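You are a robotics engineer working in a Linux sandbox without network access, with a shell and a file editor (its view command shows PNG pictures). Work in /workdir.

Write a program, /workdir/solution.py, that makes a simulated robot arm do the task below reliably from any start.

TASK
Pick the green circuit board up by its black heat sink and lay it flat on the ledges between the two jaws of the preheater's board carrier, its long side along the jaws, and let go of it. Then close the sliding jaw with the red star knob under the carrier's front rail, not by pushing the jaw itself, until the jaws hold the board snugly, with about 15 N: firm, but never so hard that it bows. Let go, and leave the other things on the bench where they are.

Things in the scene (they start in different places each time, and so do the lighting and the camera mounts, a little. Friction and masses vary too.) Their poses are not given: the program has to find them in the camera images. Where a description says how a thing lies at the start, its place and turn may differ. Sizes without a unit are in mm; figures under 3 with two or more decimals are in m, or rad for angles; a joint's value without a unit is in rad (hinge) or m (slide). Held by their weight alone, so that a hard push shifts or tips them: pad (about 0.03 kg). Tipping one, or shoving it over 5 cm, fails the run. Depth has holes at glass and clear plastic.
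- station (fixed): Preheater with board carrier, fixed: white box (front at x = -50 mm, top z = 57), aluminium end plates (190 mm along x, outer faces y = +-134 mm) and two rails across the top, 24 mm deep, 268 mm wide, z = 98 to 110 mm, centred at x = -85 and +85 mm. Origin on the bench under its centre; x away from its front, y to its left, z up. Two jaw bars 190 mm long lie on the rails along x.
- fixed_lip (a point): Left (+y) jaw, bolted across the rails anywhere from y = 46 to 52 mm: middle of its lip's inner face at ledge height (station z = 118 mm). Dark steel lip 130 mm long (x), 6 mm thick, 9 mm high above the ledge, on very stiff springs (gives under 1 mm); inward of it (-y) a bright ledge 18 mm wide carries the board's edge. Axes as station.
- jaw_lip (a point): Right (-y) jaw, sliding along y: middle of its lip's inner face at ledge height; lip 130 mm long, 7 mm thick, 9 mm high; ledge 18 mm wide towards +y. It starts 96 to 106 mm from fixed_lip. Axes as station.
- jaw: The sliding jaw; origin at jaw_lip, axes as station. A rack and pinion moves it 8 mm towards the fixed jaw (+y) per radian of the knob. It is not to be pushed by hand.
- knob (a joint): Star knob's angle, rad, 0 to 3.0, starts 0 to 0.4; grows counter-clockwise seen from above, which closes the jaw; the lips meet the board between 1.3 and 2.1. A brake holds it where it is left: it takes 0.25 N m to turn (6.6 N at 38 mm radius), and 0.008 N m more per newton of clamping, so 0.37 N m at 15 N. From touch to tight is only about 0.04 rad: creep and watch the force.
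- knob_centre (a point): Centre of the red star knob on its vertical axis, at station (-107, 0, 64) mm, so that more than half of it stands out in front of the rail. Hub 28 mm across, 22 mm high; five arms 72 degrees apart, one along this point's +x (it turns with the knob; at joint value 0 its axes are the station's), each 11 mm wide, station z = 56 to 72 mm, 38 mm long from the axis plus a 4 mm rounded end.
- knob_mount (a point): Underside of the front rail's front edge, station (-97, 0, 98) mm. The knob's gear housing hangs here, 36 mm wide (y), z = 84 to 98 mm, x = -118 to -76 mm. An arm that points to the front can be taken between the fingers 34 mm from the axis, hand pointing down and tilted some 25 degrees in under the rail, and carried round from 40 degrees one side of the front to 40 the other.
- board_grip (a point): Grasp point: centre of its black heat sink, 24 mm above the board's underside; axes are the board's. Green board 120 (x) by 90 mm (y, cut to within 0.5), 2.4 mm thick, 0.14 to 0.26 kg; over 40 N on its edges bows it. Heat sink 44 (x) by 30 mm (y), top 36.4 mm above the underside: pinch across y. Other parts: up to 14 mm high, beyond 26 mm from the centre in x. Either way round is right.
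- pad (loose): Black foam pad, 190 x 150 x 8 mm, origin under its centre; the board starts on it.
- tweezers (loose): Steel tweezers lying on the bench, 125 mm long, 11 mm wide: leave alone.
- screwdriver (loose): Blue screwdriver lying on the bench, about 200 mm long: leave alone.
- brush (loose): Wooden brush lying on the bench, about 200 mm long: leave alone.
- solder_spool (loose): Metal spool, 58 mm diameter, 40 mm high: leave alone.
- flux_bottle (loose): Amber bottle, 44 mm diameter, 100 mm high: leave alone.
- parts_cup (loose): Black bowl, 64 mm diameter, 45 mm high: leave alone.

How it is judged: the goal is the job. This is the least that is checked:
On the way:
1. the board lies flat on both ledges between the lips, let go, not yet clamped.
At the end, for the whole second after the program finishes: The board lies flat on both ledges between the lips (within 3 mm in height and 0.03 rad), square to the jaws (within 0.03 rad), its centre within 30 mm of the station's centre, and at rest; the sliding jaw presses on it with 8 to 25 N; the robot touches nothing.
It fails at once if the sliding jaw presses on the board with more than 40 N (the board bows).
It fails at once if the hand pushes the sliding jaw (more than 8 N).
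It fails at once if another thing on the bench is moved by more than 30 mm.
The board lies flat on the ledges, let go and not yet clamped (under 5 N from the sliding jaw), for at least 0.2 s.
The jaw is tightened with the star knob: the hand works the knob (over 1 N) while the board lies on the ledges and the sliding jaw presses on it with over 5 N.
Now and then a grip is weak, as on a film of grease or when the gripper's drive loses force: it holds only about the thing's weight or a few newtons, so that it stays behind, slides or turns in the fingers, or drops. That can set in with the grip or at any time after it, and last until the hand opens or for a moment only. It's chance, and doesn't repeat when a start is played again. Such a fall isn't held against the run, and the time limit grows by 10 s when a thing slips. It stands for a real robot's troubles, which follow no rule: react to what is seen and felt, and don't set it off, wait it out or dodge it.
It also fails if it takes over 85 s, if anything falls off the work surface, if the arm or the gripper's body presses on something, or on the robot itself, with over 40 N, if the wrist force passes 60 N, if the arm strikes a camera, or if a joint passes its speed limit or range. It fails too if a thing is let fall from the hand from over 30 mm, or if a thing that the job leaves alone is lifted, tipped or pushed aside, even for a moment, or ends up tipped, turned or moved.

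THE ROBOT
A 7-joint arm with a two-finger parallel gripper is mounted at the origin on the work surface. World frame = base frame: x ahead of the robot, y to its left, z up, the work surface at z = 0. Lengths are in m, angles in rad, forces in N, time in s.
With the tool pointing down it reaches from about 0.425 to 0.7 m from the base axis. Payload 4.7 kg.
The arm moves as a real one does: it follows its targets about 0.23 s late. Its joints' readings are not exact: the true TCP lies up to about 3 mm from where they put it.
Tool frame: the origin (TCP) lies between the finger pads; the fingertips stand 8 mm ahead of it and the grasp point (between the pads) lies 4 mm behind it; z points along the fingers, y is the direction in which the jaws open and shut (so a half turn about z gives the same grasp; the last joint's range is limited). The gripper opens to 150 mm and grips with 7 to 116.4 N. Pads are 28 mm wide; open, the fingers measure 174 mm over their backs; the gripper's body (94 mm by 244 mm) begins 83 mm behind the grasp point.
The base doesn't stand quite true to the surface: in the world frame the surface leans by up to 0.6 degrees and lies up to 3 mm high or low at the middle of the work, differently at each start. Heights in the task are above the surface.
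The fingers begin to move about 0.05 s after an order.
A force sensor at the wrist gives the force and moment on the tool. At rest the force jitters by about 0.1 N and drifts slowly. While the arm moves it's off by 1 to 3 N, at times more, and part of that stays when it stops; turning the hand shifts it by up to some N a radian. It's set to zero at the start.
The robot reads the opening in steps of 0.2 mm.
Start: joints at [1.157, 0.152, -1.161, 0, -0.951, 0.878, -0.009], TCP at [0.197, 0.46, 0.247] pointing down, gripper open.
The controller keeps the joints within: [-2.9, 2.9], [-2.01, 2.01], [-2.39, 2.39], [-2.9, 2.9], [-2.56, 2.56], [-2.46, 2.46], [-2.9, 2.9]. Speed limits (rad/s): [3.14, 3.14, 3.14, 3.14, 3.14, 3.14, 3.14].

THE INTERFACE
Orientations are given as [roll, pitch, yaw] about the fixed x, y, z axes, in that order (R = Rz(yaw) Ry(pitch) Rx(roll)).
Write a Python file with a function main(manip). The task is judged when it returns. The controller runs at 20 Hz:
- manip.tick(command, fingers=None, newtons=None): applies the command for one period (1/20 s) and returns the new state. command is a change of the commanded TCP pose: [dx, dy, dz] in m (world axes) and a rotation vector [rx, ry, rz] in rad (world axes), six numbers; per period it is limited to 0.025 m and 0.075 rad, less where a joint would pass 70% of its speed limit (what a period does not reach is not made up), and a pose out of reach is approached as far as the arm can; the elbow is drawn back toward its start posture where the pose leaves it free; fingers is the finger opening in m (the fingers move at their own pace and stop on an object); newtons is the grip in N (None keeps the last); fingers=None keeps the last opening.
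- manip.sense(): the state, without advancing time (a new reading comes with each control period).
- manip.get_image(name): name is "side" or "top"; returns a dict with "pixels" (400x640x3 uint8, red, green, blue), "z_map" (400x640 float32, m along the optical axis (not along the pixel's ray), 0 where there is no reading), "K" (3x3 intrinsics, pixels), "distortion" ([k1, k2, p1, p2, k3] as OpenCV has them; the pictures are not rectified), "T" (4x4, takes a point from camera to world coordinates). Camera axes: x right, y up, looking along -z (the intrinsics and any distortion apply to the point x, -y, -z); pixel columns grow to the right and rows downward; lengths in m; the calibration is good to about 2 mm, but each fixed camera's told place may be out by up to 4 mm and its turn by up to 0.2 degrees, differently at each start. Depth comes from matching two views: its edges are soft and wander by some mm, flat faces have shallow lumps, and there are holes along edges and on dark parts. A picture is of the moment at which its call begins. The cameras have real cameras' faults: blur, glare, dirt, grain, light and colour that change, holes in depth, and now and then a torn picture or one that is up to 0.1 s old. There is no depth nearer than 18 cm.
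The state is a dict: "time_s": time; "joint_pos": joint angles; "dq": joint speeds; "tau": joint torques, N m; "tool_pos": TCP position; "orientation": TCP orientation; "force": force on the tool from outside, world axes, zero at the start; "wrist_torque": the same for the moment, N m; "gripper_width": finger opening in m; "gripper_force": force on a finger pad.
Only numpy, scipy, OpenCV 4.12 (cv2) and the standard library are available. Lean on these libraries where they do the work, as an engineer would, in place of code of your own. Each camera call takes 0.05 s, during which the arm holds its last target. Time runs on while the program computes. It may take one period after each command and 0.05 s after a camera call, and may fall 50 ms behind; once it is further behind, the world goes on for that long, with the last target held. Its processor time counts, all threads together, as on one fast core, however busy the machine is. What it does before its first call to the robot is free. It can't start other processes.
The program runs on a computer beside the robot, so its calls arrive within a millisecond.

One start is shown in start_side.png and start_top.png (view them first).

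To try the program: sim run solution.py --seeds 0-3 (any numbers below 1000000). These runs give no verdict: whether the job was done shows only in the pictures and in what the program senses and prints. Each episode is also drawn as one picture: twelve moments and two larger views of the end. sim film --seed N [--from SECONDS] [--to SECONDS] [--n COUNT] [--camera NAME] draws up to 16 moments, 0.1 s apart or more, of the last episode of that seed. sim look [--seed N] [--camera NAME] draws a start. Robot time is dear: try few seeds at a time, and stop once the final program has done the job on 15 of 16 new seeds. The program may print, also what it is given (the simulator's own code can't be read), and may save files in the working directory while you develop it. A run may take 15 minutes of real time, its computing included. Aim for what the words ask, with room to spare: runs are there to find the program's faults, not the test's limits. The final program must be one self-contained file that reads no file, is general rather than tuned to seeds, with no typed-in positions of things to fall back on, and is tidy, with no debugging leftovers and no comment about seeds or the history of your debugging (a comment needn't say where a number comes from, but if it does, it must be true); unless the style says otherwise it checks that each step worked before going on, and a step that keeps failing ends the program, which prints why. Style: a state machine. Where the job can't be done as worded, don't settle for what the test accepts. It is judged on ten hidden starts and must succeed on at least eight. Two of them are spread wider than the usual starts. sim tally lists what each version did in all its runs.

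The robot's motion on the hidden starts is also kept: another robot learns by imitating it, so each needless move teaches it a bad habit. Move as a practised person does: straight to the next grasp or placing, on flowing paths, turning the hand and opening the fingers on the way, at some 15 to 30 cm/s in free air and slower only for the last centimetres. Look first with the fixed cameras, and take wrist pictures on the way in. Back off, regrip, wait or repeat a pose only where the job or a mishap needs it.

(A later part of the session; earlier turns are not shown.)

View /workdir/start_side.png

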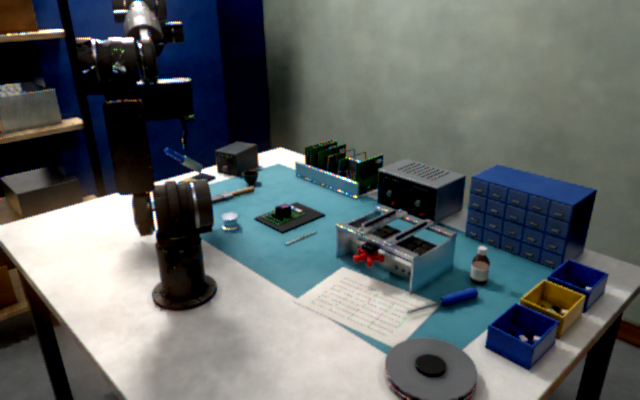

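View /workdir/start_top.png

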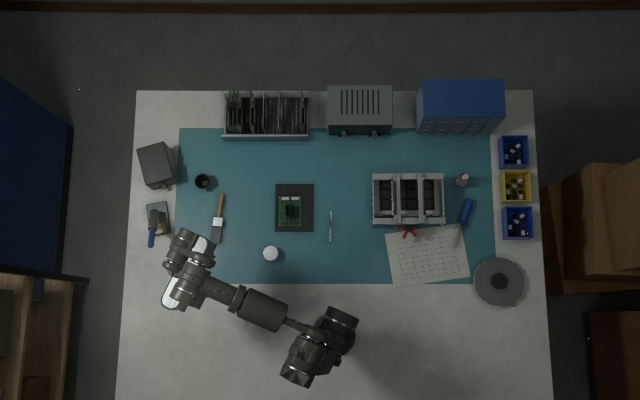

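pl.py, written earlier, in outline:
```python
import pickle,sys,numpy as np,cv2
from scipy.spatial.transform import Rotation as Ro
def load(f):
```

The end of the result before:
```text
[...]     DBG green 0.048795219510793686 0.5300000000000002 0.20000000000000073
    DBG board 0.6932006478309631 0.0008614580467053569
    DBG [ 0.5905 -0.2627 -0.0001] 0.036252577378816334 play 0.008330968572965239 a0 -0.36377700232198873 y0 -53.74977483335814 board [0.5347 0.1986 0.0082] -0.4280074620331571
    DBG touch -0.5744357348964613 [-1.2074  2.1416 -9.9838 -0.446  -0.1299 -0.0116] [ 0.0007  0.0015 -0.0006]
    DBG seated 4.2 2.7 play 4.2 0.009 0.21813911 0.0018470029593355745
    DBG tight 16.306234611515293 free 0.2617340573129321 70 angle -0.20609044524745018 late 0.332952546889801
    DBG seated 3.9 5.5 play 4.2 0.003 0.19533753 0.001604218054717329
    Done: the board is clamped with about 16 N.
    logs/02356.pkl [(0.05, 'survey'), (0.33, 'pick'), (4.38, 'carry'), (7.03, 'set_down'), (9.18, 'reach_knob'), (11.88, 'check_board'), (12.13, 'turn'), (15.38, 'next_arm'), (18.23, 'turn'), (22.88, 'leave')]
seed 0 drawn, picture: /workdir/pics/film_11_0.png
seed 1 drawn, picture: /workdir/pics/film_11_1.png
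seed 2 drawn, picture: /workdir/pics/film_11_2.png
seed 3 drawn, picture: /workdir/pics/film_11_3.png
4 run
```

```bash
cd /workdir; cat > pk.py <<'E'
from pl import *
out=[]
for f in sys.argv[1:]:
    d=load(f'logs/{f}.pkl');N=np.array(d['N']);I=lambda k:np.where(np.abs(d['t'][:,None]-N[:,0]).min(1)<.3,np.interp(d['t'],N[:,0],N[:,k]),0)
    out.append(plot(d,N[0,0]-.5,d['t'][-1],H=150,panels=[('tau, gf*.076',np.clip(np.c_[I(1),d['gf']*.076],.15,.5)),('ang',np.c_[I(2),I(3)])]))
cv2.imwrite('b.png',np.vstack(out))
E
python3 pk.py 63512 12275 30808 02356; python3 pl.py 02356 3 26 a.png
```

View /workdir/b.png

View /workdir/a.png

View /workdir/pics/film_11_3.png

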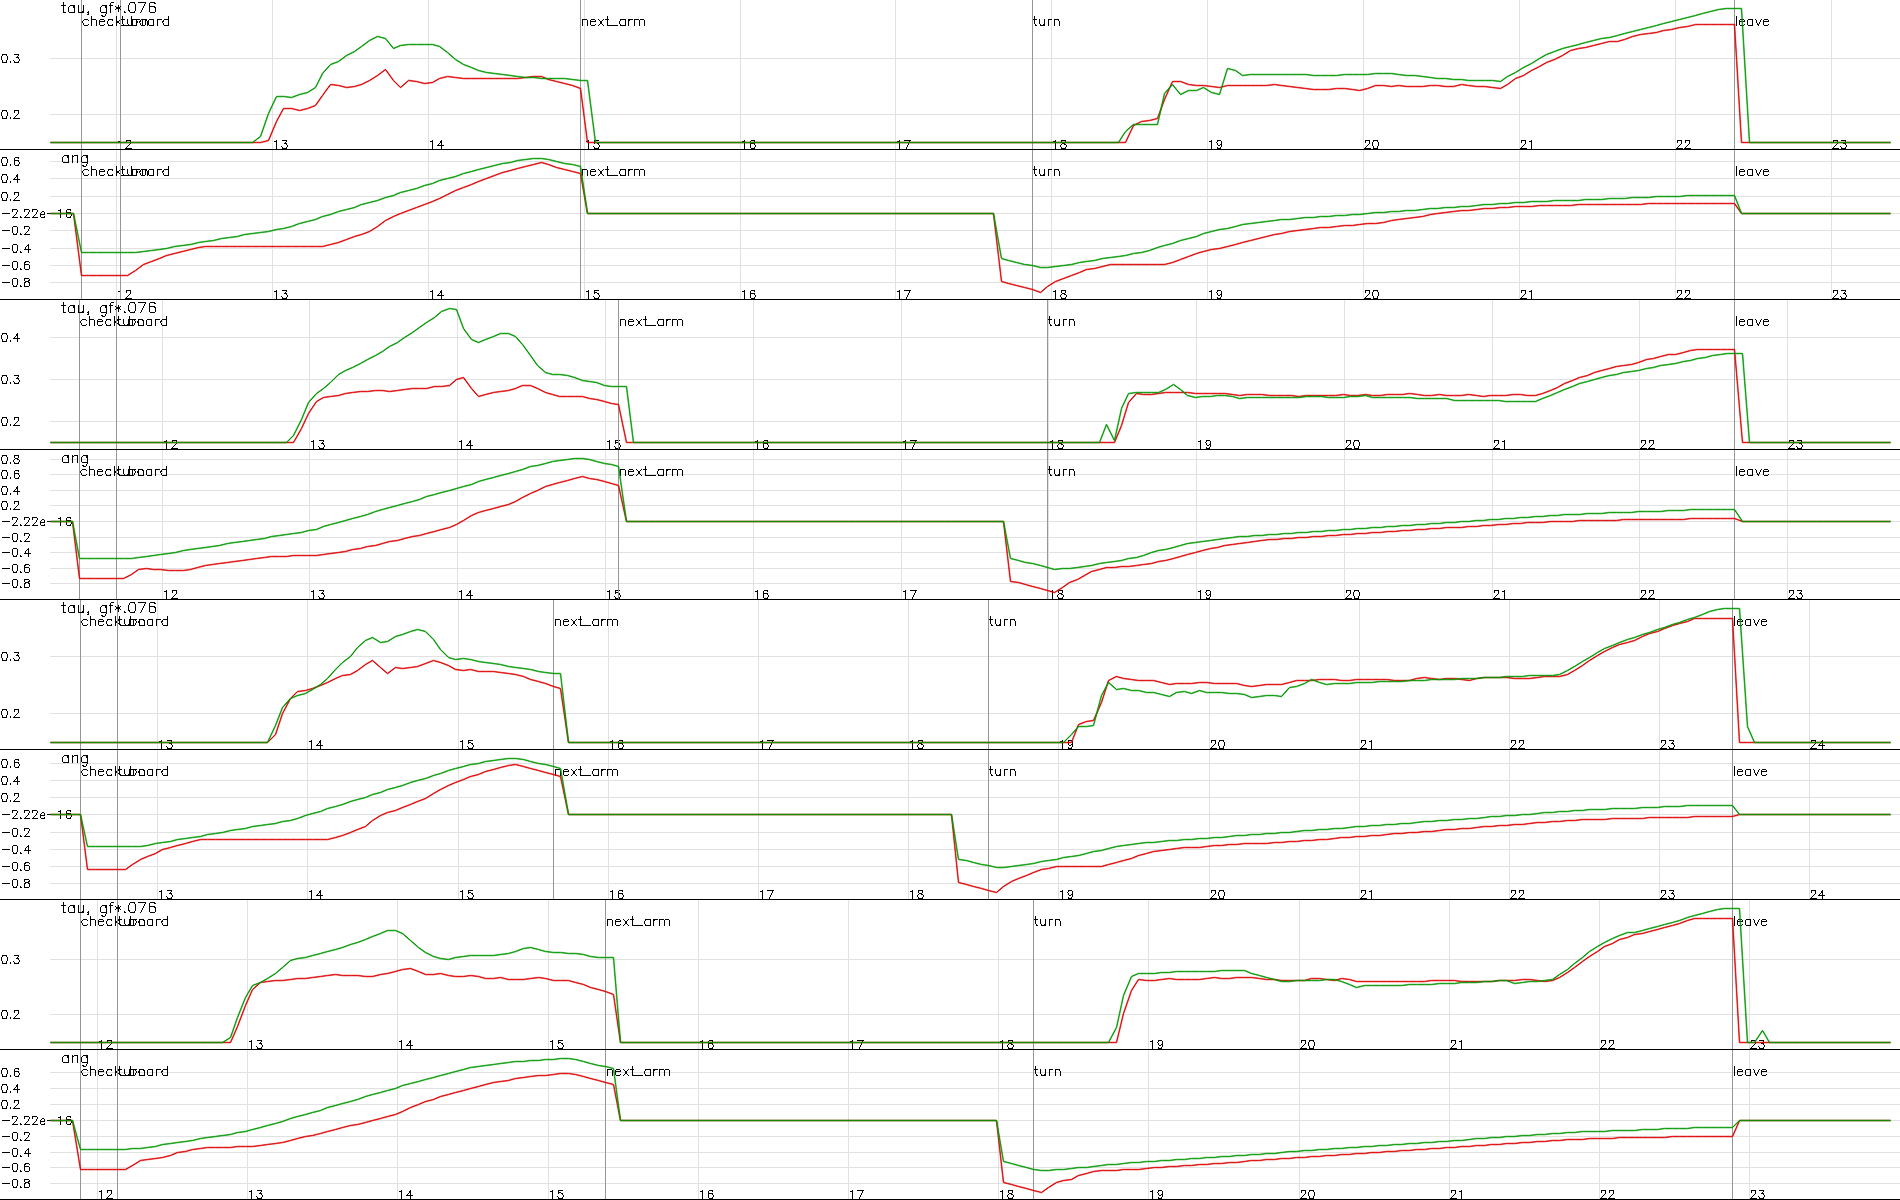

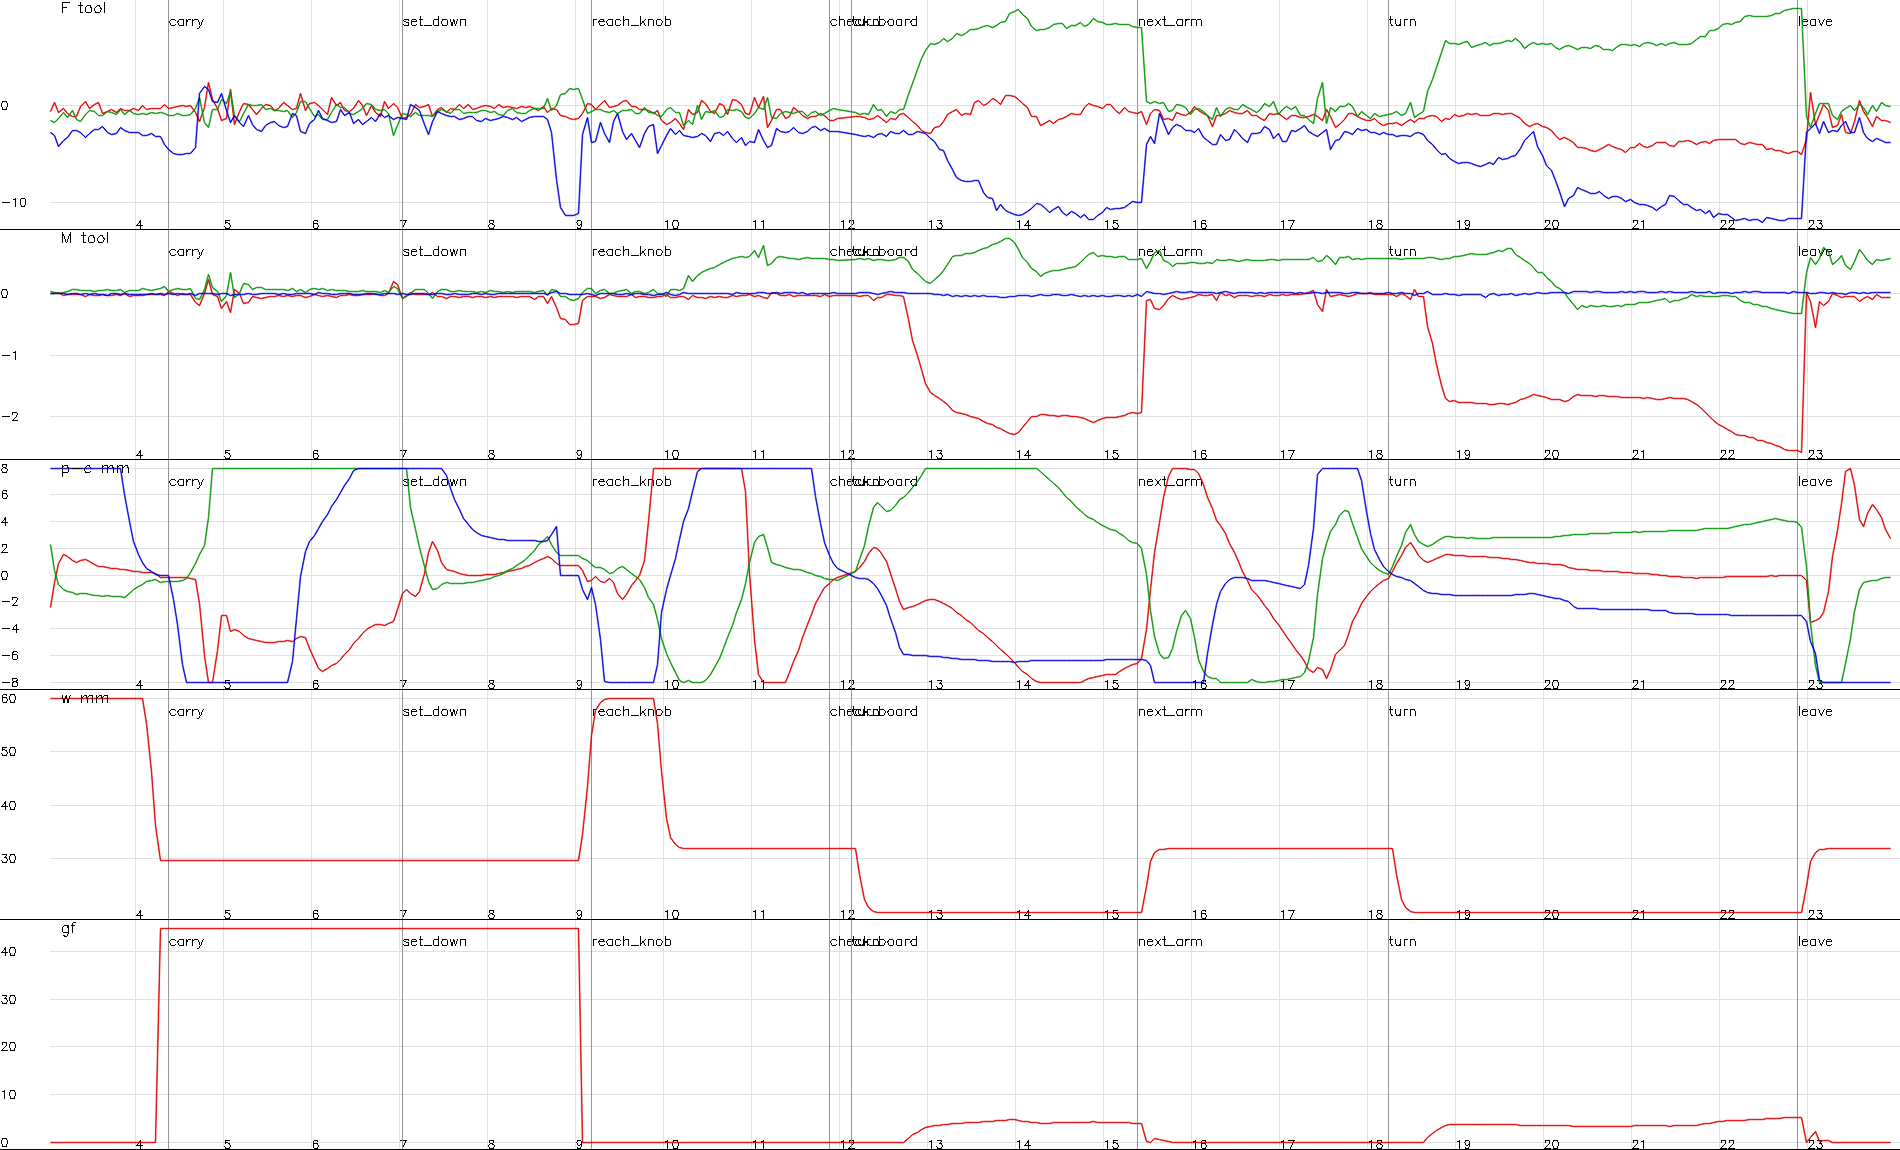

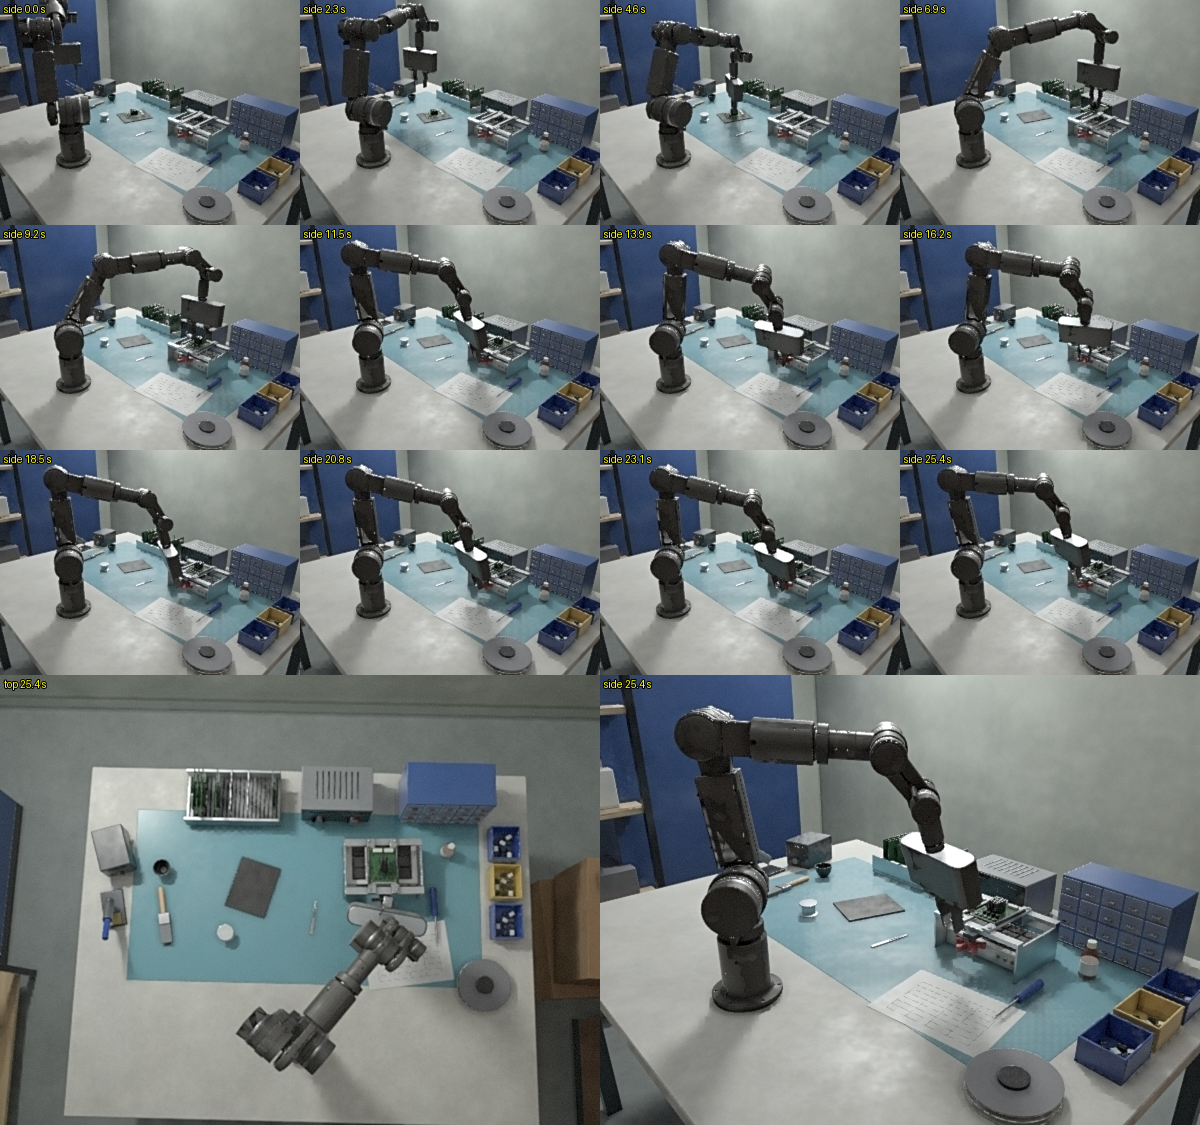

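```bash
cd /workdir; cat > pj.py <<'E'
from pl import *
d=load(f'logs/{sys.argv[1]}.pkl');tau=np.array([s['tau'] for s in d['L']]);t0,t1=float(sys.argv[2]),float(sys.argv[3])
i=np.searchsorted(d['t'],t0);dq=np.gradient(d['q'],d['t'],axis=0)
cv2.imwrite(sys.argv[4],plot(d,t0,t1,W=950,H=190,panels=[('dq123',np.clip(dq[:,:3],-.15,.15)),('dq456',np.clip(dq[:,3:6],-.3,.3)),('tau123',tau[:,:3]-tau[i,:3]),('p-c',np.clip(1e3*(d['p']-d['c']),-15,15)),('F',d['F']),('gf',d['gf'][:,None])]))
E
python3 pj.py 02356 6.8 9.4 x1.png; python3 pj.py 63512 11.8 15.2 x2.png;python3 pj.py 63512 17.5 22.5 x3.png; python3 pj.py 30808 12.5 16 x4.png; python3 -c "
import cv2,numpy as np
r=cv2.imread;cv2.imwrite('a.png',np.hstack([r('x1.png'),r('x2.png')]));cv2.imwrite('b.png',np.hstack([r('x3.png'),r('x4.png')]))"
```

View /workdir/a.png

View /workdir/b.png

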